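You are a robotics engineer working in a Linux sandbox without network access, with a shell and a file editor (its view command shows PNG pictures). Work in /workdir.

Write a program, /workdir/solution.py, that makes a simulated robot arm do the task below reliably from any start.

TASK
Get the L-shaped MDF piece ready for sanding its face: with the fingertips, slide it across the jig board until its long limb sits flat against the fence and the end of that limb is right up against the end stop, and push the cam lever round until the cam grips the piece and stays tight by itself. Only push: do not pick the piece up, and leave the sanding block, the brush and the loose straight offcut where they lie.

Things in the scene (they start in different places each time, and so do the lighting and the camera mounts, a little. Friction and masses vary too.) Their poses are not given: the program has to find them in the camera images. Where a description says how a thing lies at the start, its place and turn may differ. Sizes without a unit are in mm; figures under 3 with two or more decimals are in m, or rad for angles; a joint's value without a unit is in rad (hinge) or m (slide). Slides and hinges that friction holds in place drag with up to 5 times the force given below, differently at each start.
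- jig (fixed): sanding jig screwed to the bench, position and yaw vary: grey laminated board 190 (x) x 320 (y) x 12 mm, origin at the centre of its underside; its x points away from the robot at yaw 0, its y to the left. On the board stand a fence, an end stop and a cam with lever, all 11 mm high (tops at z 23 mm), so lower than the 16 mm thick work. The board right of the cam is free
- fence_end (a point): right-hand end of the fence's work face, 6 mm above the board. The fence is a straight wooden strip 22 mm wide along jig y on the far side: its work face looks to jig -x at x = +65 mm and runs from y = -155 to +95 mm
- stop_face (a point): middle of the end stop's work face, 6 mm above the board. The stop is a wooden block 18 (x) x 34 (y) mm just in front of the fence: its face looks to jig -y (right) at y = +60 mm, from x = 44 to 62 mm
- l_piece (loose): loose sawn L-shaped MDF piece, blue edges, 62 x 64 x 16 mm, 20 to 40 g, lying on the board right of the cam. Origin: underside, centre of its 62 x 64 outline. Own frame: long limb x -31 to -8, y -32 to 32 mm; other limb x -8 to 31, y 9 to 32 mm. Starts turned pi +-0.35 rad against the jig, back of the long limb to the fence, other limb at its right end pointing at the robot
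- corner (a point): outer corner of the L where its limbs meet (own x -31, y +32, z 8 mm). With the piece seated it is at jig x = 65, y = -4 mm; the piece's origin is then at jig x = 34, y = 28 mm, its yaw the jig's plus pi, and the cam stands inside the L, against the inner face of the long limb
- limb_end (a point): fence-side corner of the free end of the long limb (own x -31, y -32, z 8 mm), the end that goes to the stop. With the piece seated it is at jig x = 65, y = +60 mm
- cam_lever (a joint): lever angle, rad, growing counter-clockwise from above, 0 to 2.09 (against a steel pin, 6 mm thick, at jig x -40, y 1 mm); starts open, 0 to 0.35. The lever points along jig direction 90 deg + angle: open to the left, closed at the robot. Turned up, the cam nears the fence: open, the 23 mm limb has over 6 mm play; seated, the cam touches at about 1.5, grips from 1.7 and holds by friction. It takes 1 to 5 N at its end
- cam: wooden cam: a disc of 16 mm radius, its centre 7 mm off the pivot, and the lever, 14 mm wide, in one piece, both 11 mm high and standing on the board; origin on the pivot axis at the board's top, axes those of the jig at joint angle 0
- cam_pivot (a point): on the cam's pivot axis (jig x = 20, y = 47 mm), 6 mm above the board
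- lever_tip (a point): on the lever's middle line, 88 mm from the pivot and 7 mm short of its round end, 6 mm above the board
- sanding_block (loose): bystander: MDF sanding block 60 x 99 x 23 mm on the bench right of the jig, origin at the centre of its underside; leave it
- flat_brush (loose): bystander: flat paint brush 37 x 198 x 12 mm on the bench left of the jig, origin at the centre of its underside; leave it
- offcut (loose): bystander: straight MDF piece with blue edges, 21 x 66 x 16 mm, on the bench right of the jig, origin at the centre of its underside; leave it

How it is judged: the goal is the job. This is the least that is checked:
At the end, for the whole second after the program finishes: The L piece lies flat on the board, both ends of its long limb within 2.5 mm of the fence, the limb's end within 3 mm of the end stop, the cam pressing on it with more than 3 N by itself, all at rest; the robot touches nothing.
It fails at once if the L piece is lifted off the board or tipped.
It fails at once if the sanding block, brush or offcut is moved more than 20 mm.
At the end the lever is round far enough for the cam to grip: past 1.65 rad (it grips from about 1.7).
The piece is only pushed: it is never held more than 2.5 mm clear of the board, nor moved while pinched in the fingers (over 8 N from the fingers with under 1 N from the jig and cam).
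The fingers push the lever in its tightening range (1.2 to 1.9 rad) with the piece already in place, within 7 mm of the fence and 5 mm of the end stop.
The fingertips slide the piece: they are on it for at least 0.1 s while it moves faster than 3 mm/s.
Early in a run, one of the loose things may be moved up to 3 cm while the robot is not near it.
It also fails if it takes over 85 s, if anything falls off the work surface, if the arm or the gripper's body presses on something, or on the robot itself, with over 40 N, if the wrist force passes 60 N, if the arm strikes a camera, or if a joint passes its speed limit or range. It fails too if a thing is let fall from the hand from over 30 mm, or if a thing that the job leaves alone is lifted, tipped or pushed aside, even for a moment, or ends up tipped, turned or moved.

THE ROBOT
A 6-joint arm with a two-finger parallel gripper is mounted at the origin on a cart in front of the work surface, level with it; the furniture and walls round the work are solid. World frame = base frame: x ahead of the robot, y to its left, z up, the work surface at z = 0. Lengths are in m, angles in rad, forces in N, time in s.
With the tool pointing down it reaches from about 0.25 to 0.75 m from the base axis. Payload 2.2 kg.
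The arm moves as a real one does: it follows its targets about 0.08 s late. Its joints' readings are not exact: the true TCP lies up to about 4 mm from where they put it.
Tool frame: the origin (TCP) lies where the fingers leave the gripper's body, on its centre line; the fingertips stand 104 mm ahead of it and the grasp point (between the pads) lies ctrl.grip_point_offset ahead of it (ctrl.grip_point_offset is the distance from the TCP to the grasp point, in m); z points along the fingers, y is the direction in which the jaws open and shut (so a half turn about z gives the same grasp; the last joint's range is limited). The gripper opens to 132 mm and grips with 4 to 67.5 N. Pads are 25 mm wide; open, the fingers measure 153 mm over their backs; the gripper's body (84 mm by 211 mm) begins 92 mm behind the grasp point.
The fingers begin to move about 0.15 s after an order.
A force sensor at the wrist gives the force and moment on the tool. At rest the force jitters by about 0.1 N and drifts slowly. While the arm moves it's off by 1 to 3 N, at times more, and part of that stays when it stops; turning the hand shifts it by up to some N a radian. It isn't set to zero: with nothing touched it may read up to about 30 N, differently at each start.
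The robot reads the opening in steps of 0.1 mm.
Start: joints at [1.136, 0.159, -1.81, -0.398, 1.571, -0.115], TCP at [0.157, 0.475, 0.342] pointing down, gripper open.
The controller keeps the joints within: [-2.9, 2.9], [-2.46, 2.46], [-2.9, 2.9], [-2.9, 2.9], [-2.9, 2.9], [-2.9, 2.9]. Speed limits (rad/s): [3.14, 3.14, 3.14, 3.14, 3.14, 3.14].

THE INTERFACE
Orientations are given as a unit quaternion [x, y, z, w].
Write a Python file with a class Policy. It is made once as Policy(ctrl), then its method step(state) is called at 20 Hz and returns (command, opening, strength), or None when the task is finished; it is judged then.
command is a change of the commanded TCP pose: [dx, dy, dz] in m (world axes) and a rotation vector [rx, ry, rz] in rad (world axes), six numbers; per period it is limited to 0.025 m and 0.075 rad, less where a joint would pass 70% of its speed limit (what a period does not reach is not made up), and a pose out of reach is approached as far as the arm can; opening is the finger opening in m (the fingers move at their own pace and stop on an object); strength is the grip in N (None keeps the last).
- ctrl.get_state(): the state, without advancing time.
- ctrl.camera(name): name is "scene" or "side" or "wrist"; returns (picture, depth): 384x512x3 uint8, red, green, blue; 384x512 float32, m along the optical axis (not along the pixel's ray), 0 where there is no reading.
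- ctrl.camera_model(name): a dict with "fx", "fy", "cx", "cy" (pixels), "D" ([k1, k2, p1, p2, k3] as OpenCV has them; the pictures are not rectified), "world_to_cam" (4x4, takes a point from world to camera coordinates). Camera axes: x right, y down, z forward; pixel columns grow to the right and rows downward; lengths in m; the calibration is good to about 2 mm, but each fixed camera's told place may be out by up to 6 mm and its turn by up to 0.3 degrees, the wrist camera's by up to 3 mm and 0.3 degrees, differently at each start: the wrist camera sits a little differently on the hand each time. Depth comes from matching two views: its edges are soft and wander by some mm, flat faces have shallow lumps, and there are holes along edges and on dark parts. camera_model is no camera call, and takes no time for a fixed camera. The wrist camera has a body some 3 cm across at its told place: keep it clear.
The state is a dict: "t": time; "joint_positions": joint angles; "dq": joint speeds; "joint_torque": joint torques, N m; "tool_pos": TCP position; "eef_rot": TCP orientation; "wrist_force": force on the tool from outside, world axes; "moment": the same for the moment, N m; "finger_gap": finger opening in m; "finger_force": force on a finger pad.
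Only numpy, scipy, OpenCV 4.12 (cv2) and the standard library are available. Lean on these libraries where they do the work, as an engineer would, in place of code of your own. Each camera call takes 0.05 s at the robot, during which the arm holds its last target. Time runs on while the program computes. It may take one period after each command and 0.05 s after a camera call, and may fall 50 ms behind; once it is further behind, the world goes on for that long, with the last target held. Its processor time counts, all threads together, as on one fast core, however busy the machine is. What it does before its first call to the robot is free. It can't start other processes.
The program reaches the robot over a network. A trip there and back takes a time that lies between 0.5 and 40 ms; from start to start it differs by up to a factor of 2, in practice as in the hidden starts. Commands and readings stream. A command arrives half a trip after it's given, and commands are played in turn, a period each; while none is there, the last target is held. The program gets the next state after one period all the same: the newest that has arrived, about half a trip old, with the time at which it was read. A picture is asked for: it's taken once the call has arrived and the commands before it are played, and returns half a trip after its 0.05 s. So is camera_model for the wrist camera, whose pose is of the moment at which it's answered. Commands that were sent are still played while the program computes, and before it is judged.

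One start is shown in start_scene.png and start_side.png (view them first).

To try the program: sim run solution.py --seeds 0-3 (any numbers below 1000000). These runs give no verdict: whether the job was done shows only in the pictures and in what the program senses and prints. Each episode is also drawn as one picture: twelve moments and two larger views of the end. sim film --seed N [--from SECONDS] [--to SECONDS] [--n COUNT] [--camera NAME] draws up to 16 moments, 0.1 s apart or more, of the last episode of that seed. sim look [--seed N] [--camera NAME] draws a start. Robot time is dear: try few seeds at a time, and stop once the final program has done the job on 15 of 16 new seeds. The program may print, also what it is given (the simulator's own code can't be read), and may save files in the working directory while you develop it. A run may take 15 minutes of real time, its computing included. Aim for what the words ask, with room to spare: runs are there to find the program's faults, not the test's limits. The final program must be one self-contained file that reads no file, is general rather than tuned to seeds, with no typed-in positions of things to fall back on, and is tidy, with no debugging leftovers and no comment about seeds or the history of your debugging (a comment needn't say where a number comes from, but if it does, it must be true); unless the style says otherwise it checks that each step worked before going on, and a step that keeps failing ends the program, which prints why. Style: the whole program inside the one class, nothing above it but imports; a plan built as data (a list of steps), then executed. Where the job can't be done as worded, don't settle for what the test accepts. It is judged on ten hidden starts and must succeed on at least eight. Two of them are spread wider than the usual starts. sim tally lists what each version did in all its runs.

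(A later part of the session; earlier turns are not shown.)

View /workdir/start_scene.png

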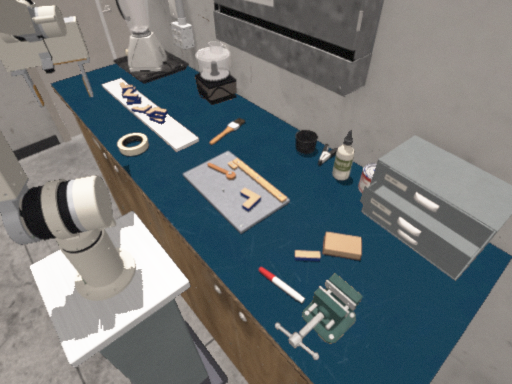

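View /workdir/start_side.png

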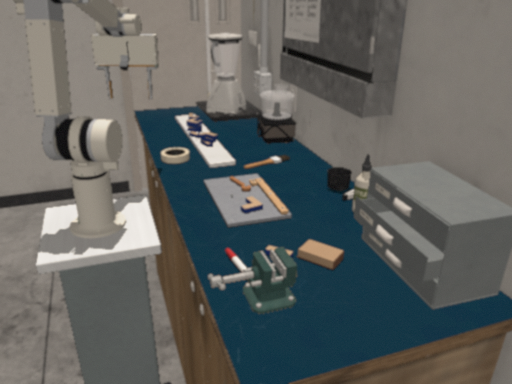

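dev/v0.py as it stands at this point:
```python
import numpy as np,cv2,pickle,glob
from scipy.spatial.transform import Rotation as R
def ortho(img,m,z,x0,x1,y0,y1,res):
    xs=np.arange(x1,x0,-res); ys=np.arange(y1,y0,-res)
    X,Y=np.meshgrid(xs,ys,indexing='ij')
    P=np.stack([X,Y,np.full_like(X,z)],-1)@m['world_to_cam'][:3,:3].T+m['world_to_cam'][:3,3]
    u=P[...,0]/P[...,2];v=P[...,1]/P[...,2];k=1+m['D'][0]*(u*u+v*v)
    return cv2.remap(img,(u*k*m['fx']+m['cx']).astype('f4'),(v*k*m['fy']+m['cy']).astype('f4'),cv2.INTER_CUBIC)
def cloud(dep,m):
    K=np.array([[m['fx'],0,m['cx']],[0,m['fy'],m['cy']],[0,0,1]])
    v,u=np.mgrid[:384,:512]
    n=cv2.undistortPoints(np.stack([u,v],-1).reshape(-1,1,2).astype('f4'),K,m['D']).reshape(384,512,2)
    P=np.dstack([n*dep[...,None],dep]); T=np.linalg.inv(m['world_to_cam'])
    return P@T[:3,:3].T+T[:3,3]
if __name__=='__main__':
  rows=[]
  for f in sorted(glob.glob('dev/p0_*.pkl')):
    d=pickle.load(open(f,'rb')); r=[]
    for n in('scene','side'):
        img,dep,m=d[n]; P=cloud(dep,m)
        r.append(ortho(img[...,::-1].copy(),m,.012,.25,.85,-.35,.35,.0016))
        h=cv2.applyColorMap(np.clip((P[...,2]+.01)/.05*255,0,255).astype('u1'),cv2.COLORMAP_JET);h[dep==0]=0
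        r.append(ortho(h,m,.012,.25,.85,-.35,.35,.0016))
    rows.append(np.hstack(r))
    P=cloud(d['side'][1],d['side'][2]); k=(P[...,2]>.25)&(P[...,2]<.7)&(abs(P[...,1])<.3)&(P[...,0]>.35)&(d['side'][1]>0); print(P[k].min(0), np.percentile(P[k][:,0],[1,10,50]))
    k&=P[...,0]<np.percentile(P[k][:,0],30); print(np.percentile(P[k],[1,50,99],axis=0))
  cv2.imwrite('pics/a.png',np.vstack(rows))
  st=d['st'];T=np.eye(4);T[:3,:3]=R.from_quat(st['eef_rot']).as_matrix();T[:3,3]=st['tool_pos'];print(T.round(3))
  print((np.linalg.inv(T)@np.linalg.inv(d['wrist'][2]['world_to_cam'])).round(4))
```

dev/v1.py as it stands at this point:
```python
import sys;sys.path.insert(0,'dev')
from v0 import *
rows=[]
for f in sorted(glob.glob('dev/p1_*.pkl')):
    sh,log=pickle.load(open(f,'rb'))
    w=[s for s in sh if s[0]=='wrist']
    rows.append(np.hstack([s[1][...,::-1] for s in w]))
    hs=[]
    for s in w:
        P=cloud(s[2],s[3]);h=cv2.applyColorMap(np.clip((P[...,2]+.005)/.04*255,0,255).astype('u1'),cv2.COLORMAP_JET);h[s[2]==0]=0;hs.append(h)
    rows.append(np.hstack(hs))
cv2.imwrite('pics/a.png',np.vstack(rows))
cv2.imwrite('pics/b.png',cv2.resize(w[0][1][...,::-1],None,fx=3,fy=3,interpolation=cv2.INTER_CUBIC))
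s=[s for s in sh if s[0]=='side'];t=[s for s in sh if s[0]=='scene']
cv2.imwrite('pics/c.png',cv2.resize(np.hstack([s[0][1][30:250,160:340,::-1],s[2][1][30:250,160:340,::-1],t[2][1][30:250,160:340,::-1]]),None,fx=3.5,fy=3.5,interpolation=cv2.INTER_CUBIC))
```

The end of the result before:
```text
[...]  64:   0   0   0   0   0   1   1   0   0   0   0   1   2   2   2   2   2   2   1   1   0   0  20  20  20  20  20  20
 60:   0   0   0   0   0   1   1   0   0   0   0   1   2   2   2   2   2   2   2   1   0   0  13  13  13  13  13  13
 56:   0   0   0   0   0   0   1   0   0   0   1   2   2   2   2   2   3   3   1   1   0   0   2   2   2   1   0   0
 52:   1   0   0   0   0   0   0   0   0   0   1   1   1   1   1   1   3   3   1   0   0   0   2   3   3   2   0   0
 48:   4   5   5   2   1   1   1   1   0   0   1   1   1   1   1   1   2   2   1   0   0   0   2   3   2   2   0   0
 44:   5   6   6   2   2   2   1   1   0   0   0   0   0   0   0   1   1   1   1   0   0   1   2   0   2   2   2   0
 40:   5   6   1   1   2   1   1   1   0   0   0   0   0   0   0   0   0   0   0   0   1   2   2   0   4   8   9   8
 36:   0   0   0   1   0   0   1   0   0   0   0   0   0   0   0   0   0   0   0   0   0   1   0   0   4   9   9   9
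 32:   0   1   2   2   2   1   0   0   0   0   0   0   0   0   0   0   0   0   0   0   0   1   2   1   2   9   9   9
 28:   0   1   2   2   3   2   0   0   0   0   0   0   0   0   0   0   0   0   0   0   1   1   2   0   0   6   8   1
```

```bash
cd /workdir; cat > dev/v3.py <<'E'
import sys;sys.path.insert(0,'dev')
from v0 import *
S=[]
for f in sorted(glob.glob('dev/p0_*.pkl')):
    d=pickle.load(open(f,'rb'));S.append([cloud(d[n][1],d[n][2])[d[n][1]>0] for n in('scene','side')])
rows=[]
for k in (0,1):
  r=[]
  for s in S:
    P=s[k];P=P[(P[:,2]<.35)&(P[:,2]>.005)];P=P[np.argsort(P[:,2])]
    im=np.zeros((500,600,3),'u1')
    col=cv2.applyColorMap((P[:,2]/.35*255).astype('u1')[:,None],cv2.COLORMAP_JET)[:,0].copy();col[P[:,2]<.105]//=3
    for p,c in zip(P,col):cv2.circle(im,(int((.45-p[1])/.0015),int((.95-p[0])/.0015)),1,c.tolist(),-1)
    for x in np.arange(.3,.91,.1):cv2.line(im,(0,int((.95-x)/.0015)),(600,int((.95-x)/.0015)),(90,90,90));cv2.putText(im,'%.1f'%x,(0,int((.95-x)/.0015)),0,.4,(255,255,255))
    for y in np.arange(-.4,.41,.1):cv2.line(im,(int((.45-y)/.0015),0),(int((.45-y)/.0015),500),(90,90,90));cv2.putText(im,'%.1f'%y,(int((.45-y)/.0015),490),0,.4,(255,255,255))
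    r.append(im)
  rows.append(np.hstack(r))
cv2.imwrite('pics/a.png',np.vstack(rows))
E
python3 dev/v3.py
```

View /workdir/pics/a.png

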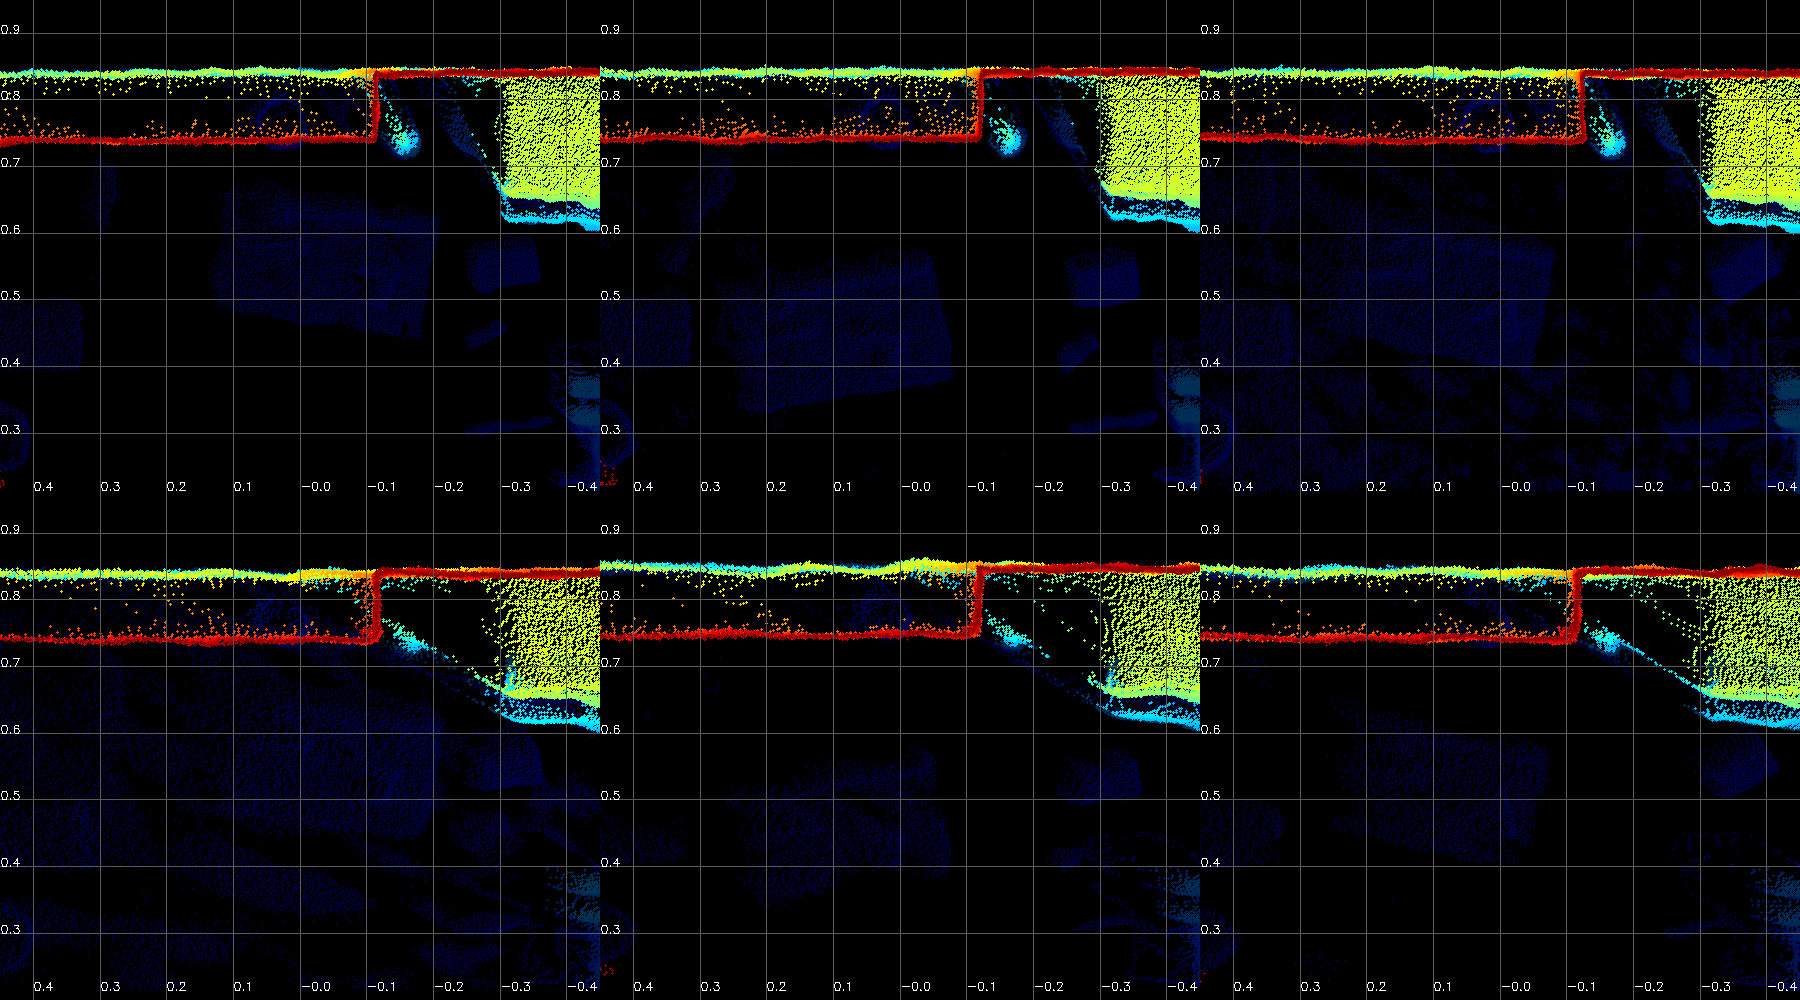

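```bash
cd /workdir; cat > solution.py <<'E'
import cv2
import numpy as np
from scipy.ndimage import map_coordinates
from scipy.optimize import least_squares
from scipy.spatial.transform import Rotation


class Policy:
    """Slides the L piece into the sanding jig with shut fingers and closes the cam lever.

    Lengths are in mm, angles in rad, forces in N.
    A planar pose is (x, y, yaw). The jig's is in the world; the piece's is in the jig, with
    yaw 0 when it is seated. A stance is (x, y, height over the board, yaw, lean) of the
    fingertips in the jig; a positive lean tips the hand to its left.
    """

    # The jig, in its own frame.
    BOARD = np.array([(-95, -160), (95, -160), (95, 160), (-95, 160)], float)
    BOARD_THICKNESS = 12.0
    FITTING_HEIGHT = 11.0
    FENCE_X = 65.0
    STOP_Y = 60.0
    PIVOT = np.array([20.0, 47.0])
    LEVER_HALF_WIDTH = 7.0

    # The piece, in its own frame turned by pi.
    PIECE = np.array([(-31, -32), (31, -32), (31, 32), (8, 32), (8, -9), (-31, -9)], float)
    PIECE_HEIGHT = 16.0
    LIMB_BACK = PIECE[[1, 2]]
    LIMB_END = np.array([(28.0, 32.0), (10.0, 32.0)])
    INNER_CORNER = PIECE[4]
    CENTROID = np.array([7.8, -7.8])

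    # The hand.
    PERIOD = 0.05
    FINGER_LENGTH = 104.0
    TIP_HALF = np.array([12.5, 10.0])
    GRIP = 20.0

    # How the job is done.
    SURVEY_STANCE = (-55.0, 0.0, 104.0, 0.0, 0.0)
    FEEL_SPOT = (-65.0, 45.0)
    HOVER_HEIGHT = 32.0
    PUSH_HEIGHT = 4.5
    STANDOFF = 7.0
    LEAN = 0.35
    TRAVEL_SPEED, PUSH_SPEED, LOWER_SPEED, CREEP_SPEED = 300.0, 24.0, 13.0, 4.0
    TURN_SPEED = 0.9
    CONTACT_FORCE, BLOCKED_FORCE, LEVER_FORCE = 4.0, 7.0, 14.0
    SEAT_TOLERANCE = 1.2
    LEVER_RADIUS = 82.0
    LEVER_GOAL, LEVER_TIGHT = 1.95, 1.80
    TIME_LIMIT = 80.0

    class StepFailed(Exception):
        """A step did not have its effect; the message says why."""

    def __init__(self, ctrl):
        self.ctrl = ctrl
        self.state = None
        self.target = None      # commanded TCP position and rotation
        self.jig = None
        self.board_z = self.BOARD_THICKNESS
        self.piece = None
        self.lever = None
        self.view = None
        self.plan = [
            # name, action, check, tries
            ("find the jig", self.find_jig, self.check_jig_in_reach, 3),
            ("survey the jig", self.survey, self.check_lever_open, 3),
            ("feel the board", self.feel_board, self.check_board_level, 2),
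            ("push the piece to the fence", self.push_to_fence, self.check_along_fence, 3),
            ("push the piece to the stop", self.push_to_stop, self.check_near_stop, 3),
            ("seat the piece", self.seat_piece, self.check_seated, 3),
            ("close the lever", self.close_lever, self.check_clamped, 3),
        ]
        self.commands = self.execute()

    def step(self, state):
        self.state = state
        command = next(self.commands, None)
        return None if command is None else (command, 0.0, self.GRIP)

    def execute(self):
        self.target = (1000 * self.state["tool_pos"], Rotation.from_quat(self.state["eef_rot"]))
        for name, action, check, tries in self.plan:
            for attempt in range(1, tries + 1):
                try:
                    yield from action()
                    check()
                    break
                except self.StepFailed as failure:
                    reason = failure
                    print(f"{name}, try {attempt} of {tries}: {reason}")
                    yield from self.rise()
                if attempt == tries or self.state["t"] > self.TIME_LIMIT:
                    print(f"Giving up at {self.state['t']:.0f} s: could not {name}: {reason}")
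                    return
        fence, stop = self.gaps()
        print(f"Done: {fence:.1f} mm from the fence, {stop:.1f} mm from the stop, "
              f"lever at {self.lever:.2f} rad")

    # ------------------------------------------------------------------ actions

    def find_jig(self):
        """Rough pose of the board: a light rectangle lying on the dark bench."""
        yield from self.hold(0.1)
        view = self.capture("scene")
        red = view["picture"][..., 0]
        low = np.abs(view["points"][..., 2]) < 40
        threshold, _ = cv2.threshold(red[low], 0, 255, cv2.THRESH_OTSU)
        self.jig = self.match(view, low & (red > threshold), "board", self.BOARD, self.board_z,
                              around=(520, 0, 0), reach=(220, 300, 0.8), cell=4.0)

    def survey(self):
        """Measure the jig, the lever and the piece from above."""
        yield from self.travel(self.SURVEY_STANCE)
        self.view = self.capture("wrist")
        self.level_on_board()
        self.locate_board()
        self.locate_lever()
        self.locate_piece()

    def feel_board(self):
        """Touch a free spot of the board, to know its height for the fingertips."""
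        self.board_z = self.view["board_z"]
        yield from self.travel((*self.FEEL_SPOT, self.HOVER_HEIGHT, 0, 0))
        yield from self.move((*self.FEEL_SPOT, 8, 0, 0), 80)
        touch = yield from self.slide([((*self.FEEL_SPOT, -8, 0, 0), self.CREEP_SPEED,
                                        self.CONTACT_FORCE)])
        self.require(touch is not None, "the fingertips met no board")
        self.board_z += touch[2]
        yield from self.rise()

    def push_to_fence(self):
        """Nest the fingertips in the L's inner corner and steer it square onto the fence."""
        nest = self.INNER_CORNER + self.TIP_HALF * (-1, 1)
        inward = np.array([1.0, -1.0])
        yield from self.set_down_by_piece(nest - self.STANDOFF * inward)
        x, y, _, yaw, _ = nested = self.stance_by_piece(nest + 2 * inward)
        seated_x = self.FENCE_X - self.LIMB_BACK[0, 0] + nest[0]
        legs = [(nested, self.LOWER_SPEED, self.BLOCKED_FORCE)]
        shares = np.linspace(0, 1, 9)[1:]
        stride = max(seated_x - 4 - x, 0) / len(shares)
        for share in shares:
            # The path bends with the piece and bears a little to the right, into the corner.
            turn = yaw * (1 - share)
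            x, y = x + stride, y + stride * np.tan(turn - 0.1)
            legs.append(((x, y, self.PUSH_HEIGHT, turn, 0), self.PUSH_SPEED, self.BLOCKED_FORCE))
        legs.append(((seated_x + 6, y, self.PUSH_HEIGHT, 0, 0), self.CREEP_SPEED,
                     self.CONTACT_FORCE))
        yield from self.slide(legs)
        yield from self.leave(-inward)

    def push_to_stop(self):
        """Push on the back of the other limb, in line with the centroid, along the fence.

        The lean keeps the gripper's wide body over the jig, away from things right of it.
        """
        reach = (self.TIP_HALF[1] / np.cos(self.LEAN)
                 + (self.PIECE_HEIGHT - self.PUSH_HEIGHT) * np.tan(self.LEAN))
        contact = np.array([self.CENTROID[0], self.PIECE[0, 1] - reach])
        yield from self.set_down_by_piece(contact - (0, self.STANDOFF), self.LEAN)
        x = self.stance_by_piece(contact)[0]
        seated_y = self.STOP_Y - self.LIMB_END[0, 1] + contact[1]
        yield from self.slide([
            ((x, seated_y - 5, self.PUSH_HEIGHT, 0, self.LEAN), self.PUSH_SPEED,
             self.BLOCKED_FORCE),
            ((x, seated_y + 6, self.PUSH_HEIGHT, 0, self.LEAN), self.CREEP_SPEED,
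             self.CONTACT_FORCE)])
        yield from self.leave((0, -1))

    def press_to_fence(self):
        """Push on the end of the other limb, which is free to reach beside the cam."""
        contact = np.array([self.PIECE[0, 0] - self.TIP_HALF[0], -16.0])
        yield from self.set_down_by_piece(contact - (self.STANDOFF, 0))
        y = self.stance_by_piece(contact)[1]
        seated_x = self.FENCE_X - self.LIMB_BACK[0, 0] + contact[0]
        yield from self.slide([((seated_x + 6, y, self.PUSH_HEIGHT, 0, 0), self.CREEP_SPEED,
                                self.CONTACT_FORCE)])
        yield from self.leave((-1, 0))

    def seat_piece(self):
        """Close whichever gap is left."""
        if self.gaps()[0] > self.SEAT_TOLERANCE / 2:
            yield from self.press_to_fence()
        if self.gaps()[1] > self.SEAT_TOLERANCE:
            yield from self.push_to_stop()

    def close_lever(self):
        """Walk one edge of the fingertips round the lever's arc."""
        start = self.lever - self.STANDOFF / self.LEVER_RADIUS
        yield from self.travel(self.stance_by_lever(start, self.HOVER_HEIGHT))
        yield from self.set_down(self.stance_by_lever(start, self.PUSH_HEIGHT))
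        angles = np.linspace(start, self.LEVER_GOAL, 40)[1:]
        speeds = np.interp(angles, (1.2, 1.5), (1.5 * self.PUSH_SPEED, self.LOWER_SPEED))
        yield from self.slide([(self.stance_by_lever(angle, self.PUSH_HEIGHT), speed,
                                self.LEVER_FORCE) for angle, speed in zip(angles, speeds)])
        x, y = self.stance()[:2] - self.PIVOT
        yield from self.leave(np.array([y, -x]) / np.hypot(x, y))

    # ------------------------------------------------------------------ checks

    def require(self, condition, reason):
        if not condition:
            raise self.StepFailed(reason)

    def check_jig_in_reach(self):
        distance = np.hypot(*self.jig[:2])
        self.require(300 < distance < 720, f"the jig is out of reach, {distance:.0f} mm away")

    def check_lever_open(self):
        self.require(self.lever < 0.8, f"the lever is not open: {self.lever:.2f} rad")

    def check_board_level(self):
        error = self.board_z - self.view["board_z"]
        self.require(abs(error) < 6, f"the board feels {error:.1f} mm off where it is seen")

    def check_along_fence(self):
        fence = self.gaps()[0]
        self.require(fence < 3, f"the long limb is {fence:.1f} mm from the fence")

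    def check_near_stop(self):
        stop = self.gaps()[1]
        self.require(stop < 4, f"the limb's end is {stop:.1f} mm from the stop")

    def check_seated(self):
        fence, stop = self.gaps()
        self.require(max(fence, stop) < self.SEAT_TOLERANCE,
                     f"the piece is {fence:.1f} mm from the fence, {stop:.1f} mm from the stop")

    def check_clamped(self):
        self.require(self.lever > self.LEVER_TIGHT, f"the lever is at {self.lever:.2f} rad")
        self.check_seated()

    def gaps(self):
        """The widest gap to the fence and the narrowest to the end stop."""
        return (self.FENCE_X - self.place(self.piece, self.LIMB_BACK)[:, 0].min(),
                self.STOP_Y - self.place(self.piece, self.LIMB_END)[:, 1].max())

    # ------------------------------------------------------------------ geometry

    @staticmethod
    def place(pose, points):
        """Planar points given in the frame at pose, in that frame's parent."""
        cos, sin = np.cos(pose[2]), np.sin(pose[2])
        return np.asarray(points) @ np.array([[cos, sin], [-sin, cos]]) + pose[:2]

    @classmethod
    def unplace(cls, pose, points):
        return cls.place((0, 0, -pose[2]), np.asarray(points) - pose[:2])

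    def stance_by_piece(self, point, lean=0.0):
        return np.array([*self.place(self.piece, point), self.PUSH_HEIGHT, self.piece[2], lean])

    def stance_by_lever(self, angle, height):
        """The hand turns just enough for the same edge of the tips to stay on the lever."""
        edge = self.place((*self.PIVOT, angle), (self.LEVER_HALF_WIDTH, self.LEVER_RADIUS))
        yaw = 0.3 * angle
        return np.array([*self.place((*edge, yaw), self.TIP_HALF), height, yaw, 0])

    def tool_pose(self, stance):
        x, y, height, yaw, lean = stance
        rotation = Rotation.from_euler("xz", [np.pi - lean, self.jig[2] + yaw])
        tip_z = self.board_z + height + self.TIP_HALF[1] * abs(np.sin(lean))
        tip = np.array([*self.place(self.jig, (x, y)), tip_z])
        return tip - rotation.apply([0, 0, self.FINGER_LENGTH]), rotation

    def stance(self, measured=False):
        """The stance commanded, or the one that the joints read."""
        position, rotation = self.target
        if measured:
            position = 1000 * self.state["tool_pos"]
        tip = position + rotation.apply([0, 0, self.FINGER_LENGTH])
        roll, _, yaw = rotation.as_euler("xyz")
        lean = np.pi - roll % (2 * np.pi)
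        height = tip[2] - self.board_z - self.TIP_HALF[1] * abs(np.sin(lean))
        return np.array([*self.unplace(self.jig, tip[:2]), height, yaw - self.jig[2], lean])

    # ------------------------------------------------------------------ motion

    def aim(self, stance):
        """The command that takes the target to a stance."""
        position, rotation = self.target
        self.target = self.tool_pose(stance)
        return np.r_[(self.target[0] - position) / 1000,
                     (self.target[1] * rotation.inv()).as_rotvec()]

    def hold(self, seconds):
        for _ in range(round(seconds / self.PERIOD)):
            yield np.zeros(6)

    def duration(self, change, speed):
        return max(np.linalg.norm(change[:3]) / speed, np.abs(change[3:]).max() / self.TURN_SPEED)

    def move(self, goal, speed):
        """A straight move through free space, eased in and out."""
        start = self.stance()
        change = goal - start
        count = int(1.5 * self.duration(change, speed) / self.PERIOD) + 4
        for share in np.linspace(0, 1, count + 1)[1:]:
            yield self.aim(start + change * share ** 2 * (3 - 2 * share))

    def travel(self, goal):
        """Move above the work and come to rest."""
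        self.require(self.state["t"] < self.TIME_LIMIT, "the time is up")
        yield from self.move(goal, self.TRAVEL_SPEED)
        yield from self.hold(0.3)
        error = np.linalg.norm(self.stance(measured=True)[:3] - goal[:3])
        self.require(error < 5, f"the hand stopped {error:.0f} mm from its goal")

    def rise(self):
        if self.jig is not None:
            stance = self.stance()
            stance[2] = max(stance[2], self.HOVER_HEIGHT)
            yield from self.move(stance, 120)

    def slide(self, legs):
        """Follow legs of (stance, speed, force limit) until something pushes back that hard.

        Returns the stance at that contact, with the push eased off, or None if there was none.
        """
        yield from self.hold(0.25)
        forces = []
        for command in self.hold(0.15):
            yield command
            forces.append(self.state["wrist_force"])
        unloaded = np.mean(forces, axis=0)
        for goal, speed, limit in legs:
            start = self.stance()
            change = goal - start
            count = max(round(self.duration(change, speed) / self.PERIOD), 1)
            for share in np.linspace(0, 1, count + 1)[1:]:
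                yield self.aim(start + change * share)
                if np.linalg.norm(self.state["wrist_force"] - unloaded) > limit:
                    contact = self.stance(measured=True)
                    yield self.aim(contact)
                    return contact
        yield from self.hold(0.2)
        return None

    def set_down(self, stance):
        """Lower the fingertips from the hover to a spot that the last picture shows to be free."""
        spot = (*self.place(self.jig, stance[:2]), self.jig[2] + stance[3])
        offsets = self.unplace(spot, self.view["points"][..., :2])
        height = self.view["height"][(np.abs(offsets) < self.TIP_HALF).all(axis=-1)]
        self.require(np.sum((height > self.PUSH_HEIGHT) & (height < 22)) < 40,
                     "something lies where the fingertips must go")
        above = stance.copy()
        above[2] = self.PIECE_HEIGHT + 4
        yield from self.move(above, 80)
        contact = yield from self.slide([(stance, self.LOWER_SPEED, self.CONTACT_FORCE + 1)])
        self.require(contact is None, "the fingertips landed on something")

    def set_down_by_piece(self, point, lean=0.0):
        """Hover over a point of the piece's frame, make sure it is still there, and go down."""
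        for _ in range(3):
            hover = self.stance_by_piece(point, lean)
            hover[2] = self.HOVER_HEIGHT
            yield from self.travel(hover)
            self.view = self.capture("wrist")
            self.level_on_board()
            self.locate_piece()
            stance = self.stance_by_piece(point, lean)
            if np.linalg.norm(stance[:2] - hover[:2]) < 3:
                yield from self.set_down(stance)
                return
        raise self.StepFailed("the piece is not seen twice in the same place")

    def leave(self, direction):
        """Back off level, so that nothing is dragged upward, then rise and see the result."""
        stance = self.stance()
        stance[:2] += 5 * np.asarray(direction)
        yield from self.move(stance, 30)
        yield from self.hold(0.1)
        yield from self.rise()
        yield from self.survey()

    # ------------------------------------------------------------------ vision

    def capture(self, name):
        """A rectified picture, the world point of each pixel (NaN if none), and the projection."""
        picture, depth = self.ctrl.camera(name)
        model = self.ctrl.camera_model(name)
        lens = np.array([[model["fx"], 0, model["cx"]], [0, model["fy"], model["cy"]], [0, 0, 1]])
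        maps = cv2.initUndistortRectifyMap(lens, np.asarray(model["D"]), None, lens,
                                           depth.shape[::-1], cv2.CV_32FC1)
        depth = 1000 * cv2.medianBlur(cv2.remap(depth, *maps, cv2.INTER_NEAREST), 3)
        depth[depth == 0] = np.nan
        projection = lens @ (np.asarray(model["world_to_cam"])[:3] * (1, 1, 1, 1000))
        rows, columns = np.indices(depth.shape)
        scaled = np.dstack([columns * depth, rows * depth, depth])
        return {"picture": cv2.remap(picture, *maps, cv2.INTER_LINEAR),
                "points": (scaled - projection[:, 3]) @ np.linalg.inv(projection[:, :3]).T,
                "projection": projection}

    @staticmethod
    def sample(view, image, points, z):
        """An image's values at world points (x, y) on the level z; NaN outside the picture."""
        projection = view["projection"]
        pixels = points @ projection[:, :2].T + projection[:, 2] * z + projection[:, 3]
        where = [pixels[..., 1] / pixels[..., 2], pixels[..., 0] / pixels[..., 2]]
        return map_coordinates(image.astype(np.float32), where, order=1, cval=np.nan)

    def match(self, view, mask, name, outline, z, around, reach, cell):
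        """The world pose, within reach of a pose, at which an outline best covers a mask."""
        half = int((np.hypot(*outline.T).max() + 6 * cell) / cell)
        axes = [cell * np.arange(-n, n + 1) for n in half + (np.array(reach[:2]) // cell)]
        grid = np.dstack(np.meshgrid(*axes))
        top = np.nan_to_num(self.sample(view, mask, self.place(around, grid), z))
        best_score, best_pose = -np.inf, None
        turn_step = cell / np.hypot(*outline.T).max()
        for yaw in np.arange(-reach[2], reach[2], turn_step):
            inside = np.zeros((2 * half + 1, 2 * half + 1), np.uint8)
            corners = self.place((0, 0, yaw), outline) / cell + half
            cv2.fillPoly(inside, [np.round(16 * corners).astype(np.int32)], 1, shift=4)
            rim = cv2.dilate(inside, np.ones((9, 9), np.uint8)) - inside
            template = (inside / inside.sum() - rim / rim.sum()).astype(np.float32)
            _, score, _, (column, row) = cv2.minMaxLoc(
                cv2.matchTemplate(top, template, cv2.TM_CCORR))
            if score > best_score:
                centre = self.place(around, grid[row + half, column + half])
                best_score, best_pose = score, np.array([*centre, around[2] + yaw])
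        self.require(best_score > 0.45, f"the {name} is not seen")
        return best_pose

    def fit_edges(self, image, name, outline, z, pose, searches):
        """Refine a world pose so that a counter-clockwise outline lies where an image drops."""
        points, normals = [], []
        for start, end in zip(outline, np.roll(outline, -1, axis=0)):
            length = np.linalg.norm(end - start)
            along = (end - start) / length
            for distance in np.arange(3, length - 2, 1.5):
                points.append(start + distance * along)
                normals.append((along[1], -along[0]))
        points, normals = np.array(points), np.array(normals)
        hidden = cv2.dilate((self.view["height"] > 24).astype(np.uint8), np.ones((5, 5), np.uint8))
        image = np.where(hidden, np.nan, cv2.GaussianBlur(image.astype(np.float32), (0, 0), 0.7))
        for search in searches:
            offsets = np.arange(-search, search + 0.1, 0.25)
            rays = self.place(pose, points[:, None] + normals[:, None] * offsets[:, None])
            profiles = self.sample(self.view, image, rays, z)
            drops = np.nan_to_num(profiles[:, :-6] - profiles[:, 6:])
            strength = drops.max(axis=1)
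            clear = strength > 0.4 * np.percentile(strength, 80)
            self.require(clear.mean() > 0.3, f"too little of the {name}'s outline is seen")
            edge = rays[np.arange(len(rays)), drops.argmax(axis=1) + 3][clear]
            fit = least_squares(
                lambda p: ((self.unplace(p, edge) - points[clear]) * normals[clear]).sum(axis=1),
                pose, loss="cauchy", f_scale=0.5, x_scale=(1, 1, 0.01))
            pose = fit.x
        self.require(np.median(np.abs(fit.fun)) < 1.5, f"the {name}'s outline does not fit")
        return pose

    def level_on_board(self):
        """Fit the board's plane in the view and give each pixel its height over it."""
        points = self.view["points"]
        local = np.dstack([self.unplace(self.jig, points[..., :2]), np.ones(points.shape[:2])])
        z = points[..., 2]
        board = (np.abs(local[..., :2]) < self.BOARD[2] - 15).all(axis=-1) & (z < 50)
        self.require(board.sum() > 5000, "the board is not in view")
        board &= np.abs(z - np.median(z[board])) < 3
        plane = np.linalg.lstsq(local[board], z[board], rcond=None)[0]
        self.view["height"] = z - local @ plane
        self.view["board_z"] = np.mean(z[board])

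    def locate_board(self):
        z = self.view["board_z"]
        rough = self.match(self.view, self.view["height"] > -self.BOARD_THICKNESS / 2, "board",
                           self.BOARD, z, around=self.jig, reach=(30, 30, 0.12), cell=3.0)
        self.jig = self.fit_edges(self.view["picture"][..., 0], "board", self.BOARD, z, rough,
                                  searches=(7, 3))

    def locate_piece(self):
        """The piece is the tallest thing on the board, and its top is far redder than its edges."""
        z = self.view["board_z"] + self.PIECE_HEIGHT
        top = np.abs(self.view["height"] - self.PIECE_HEIGHT - 1) < 3.5
        rough = self.match(self.view, top, "piece", self.PIECE, z,
                           around=(*self.place(self.jig, (0, -55)), self.jig[2]),
                           reach=(70, 110, 0.9), cell=2.0)
        picture = self.view["picture"].astype(np.float32)
        pose = self.fit_edges(picture[..., 0] - picture[..., 2], "piece", self.PIECE, z, rough,
                              searches=(5, 2.5))
        self.piece = np.array([*self.unplace(self.jig, pose[:2]), pose[2] - self.jig[2]])

    def locate_lever(self):
        """The angle at which a bar of the lever's shape covers the most raised board."""
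        raised = np.abs(self.view["height"] - self.FITTING_HEIGHT) < self.FITTING_HEIGHT / 2
        bar = np.dstack(np.meshgrid(np.linspace(-1, 1, 11) * self.LEVER_HALF_WIDTH,
                                    np.arange(45, 89, 2)))
        angles = np.arange(-0.2, 2.2, 0.005)
        bars = np.array([self.place((*self.PIVOT, angle), bar) for angle in angles])
        cover = np.nan_to_num(self.sample(self.view, raised, self.place(self.jig, bars),
                                          self.view["board_z"] + self.FITTING_HEIGHT))
        cover = cover.mean(axis=(1, 2))
        self.require(cover.max() > 0.6, "the lever is not seen")
        self.lever = angles[cover > cover.max() - 0.1].mean()
E
cat > dev/t.py <<'E'
import sys,time;sys.path[:0]=['dev','.']
from v0 import *
from solution import Policy
class C:
    def camera(s,n):return s.s[1],s.s[2]
    def camera_model(s,n):return s.s[3]
def overlay(p):
    v=p.view;g=np.dstack(np.meshgrid(np.arange(105,-105,-.33),np.arange(170,-170,-.33),indexing='ij'))
    im=np.dstack([np.nan_to_num(p.sample(v,v['picture'][...,c],p.place(p.jig,g),v['board_z']+11)) for c in(2,1,0)]).astype('u1').copy()
    cam=-np.linalg.solve(v['projection'][:,:3],v['projection'][:,3]);cj=p.unplace(p.jig,cam[:2]);H=cam[2]-v['board_z']
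    def d(q,h):
        q=np.array(q,float);q=cj+(q-cj)*(H-11)/(H-h)
        cv2.polylines(im,[np.round(np.c_[170-q[:,1],105-q[:,0]]/.33*16).astype('i4')],True,(0,0,255),1,cv2.LINE_AA,4)
    d(p.BOARD,0);d([(65,-155),(87,-155),(87,95),(65,95)],11);d([(44,60),(62,60),(62,94),(44,94)],11);d(p.place(p.piece,p.PIECE),16)
    d(p.place((20,47,p.lever),[(-7,0),(7,0),(7,88),(-7,88)]),11)
    return im
if __name__=='__main__':
  c=C();ims=[]
  for f in sorted(glob.glob('dev/p0_*.pkl')):
    d=pickle.load(open(f,'rb'));c.s=(0,*d['scene']);p=Policy(c);t=time.time();list(p.find_jig());print(p.jig,time.time()-t)
  for f in sorted(glob.glob('dev/p1_*.pkl')):
    sh,log=pickle.load(open(f,'rb'));p=Policy(c);c.s=sh[0];list(p.find_jig());print(p.jig)
    for i,s in enumerate([s for s in sh if s[0]=='wrist'][:2]):
        c.s=s;t=time.time();p.view=p.capture('wrist');p.level_on_board();p.locate_board();p.locate_lever();p.locate_piece()
        print(p.jig.round(3),p.view['board_z'].round(2),p.piece.round(3),p.lever,time.time()-t);ims.append(overlay(p))
  cv2.imwrite('pics/a.png',np.vstack([np.hstack(ims[:2]),np.hstack(ims[2:])]))
E
OMP_NUM_THREADS=1 python3 dev/t.py
```

View /workdir/pics/a.png

```text
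[ 5.56000000e+02 -4.00000000e+01 -1.55108942e-01] 0.1864480972290039
[4.52000000e+02 9.20000000e+01 1.88832955e-01] 0.07082462310791016
[ 5.20000000e+02  9.60000000e+01 -1.98101679e-01] 0.07014012336730957
[ 5.36000000e+02 -3.60000000e+01  3.83583752e-02]
[ 5.36083e+02 -3.74620e+01  3.50000e-02] 10.64 [ -14.742 -106.774   -0.237] 0.2600000000000004 0.18780922889709473
[ 5.35599e+02 -3.68900e+01  3.60000e-02] 10.46 [ -14.71  -106.566   -0.235] 0.2575000000000004 0.18866872787475586
[ 5.60000000e+02  8.00000000e+00 -1.55108942e-01]
[ 5.66191e+02  4.82000e+00 -1.65000e-01] 7.54 [-16.455 -87.194  -0.361] 0.31250000000000044 0.18482518196105957
[ 5.65495e+02  4.35800e+00 -1.64000e-01] 7.34 [-16.383 -86.881  -0.362] 0.30500000000000044 0.18387818336486816
```

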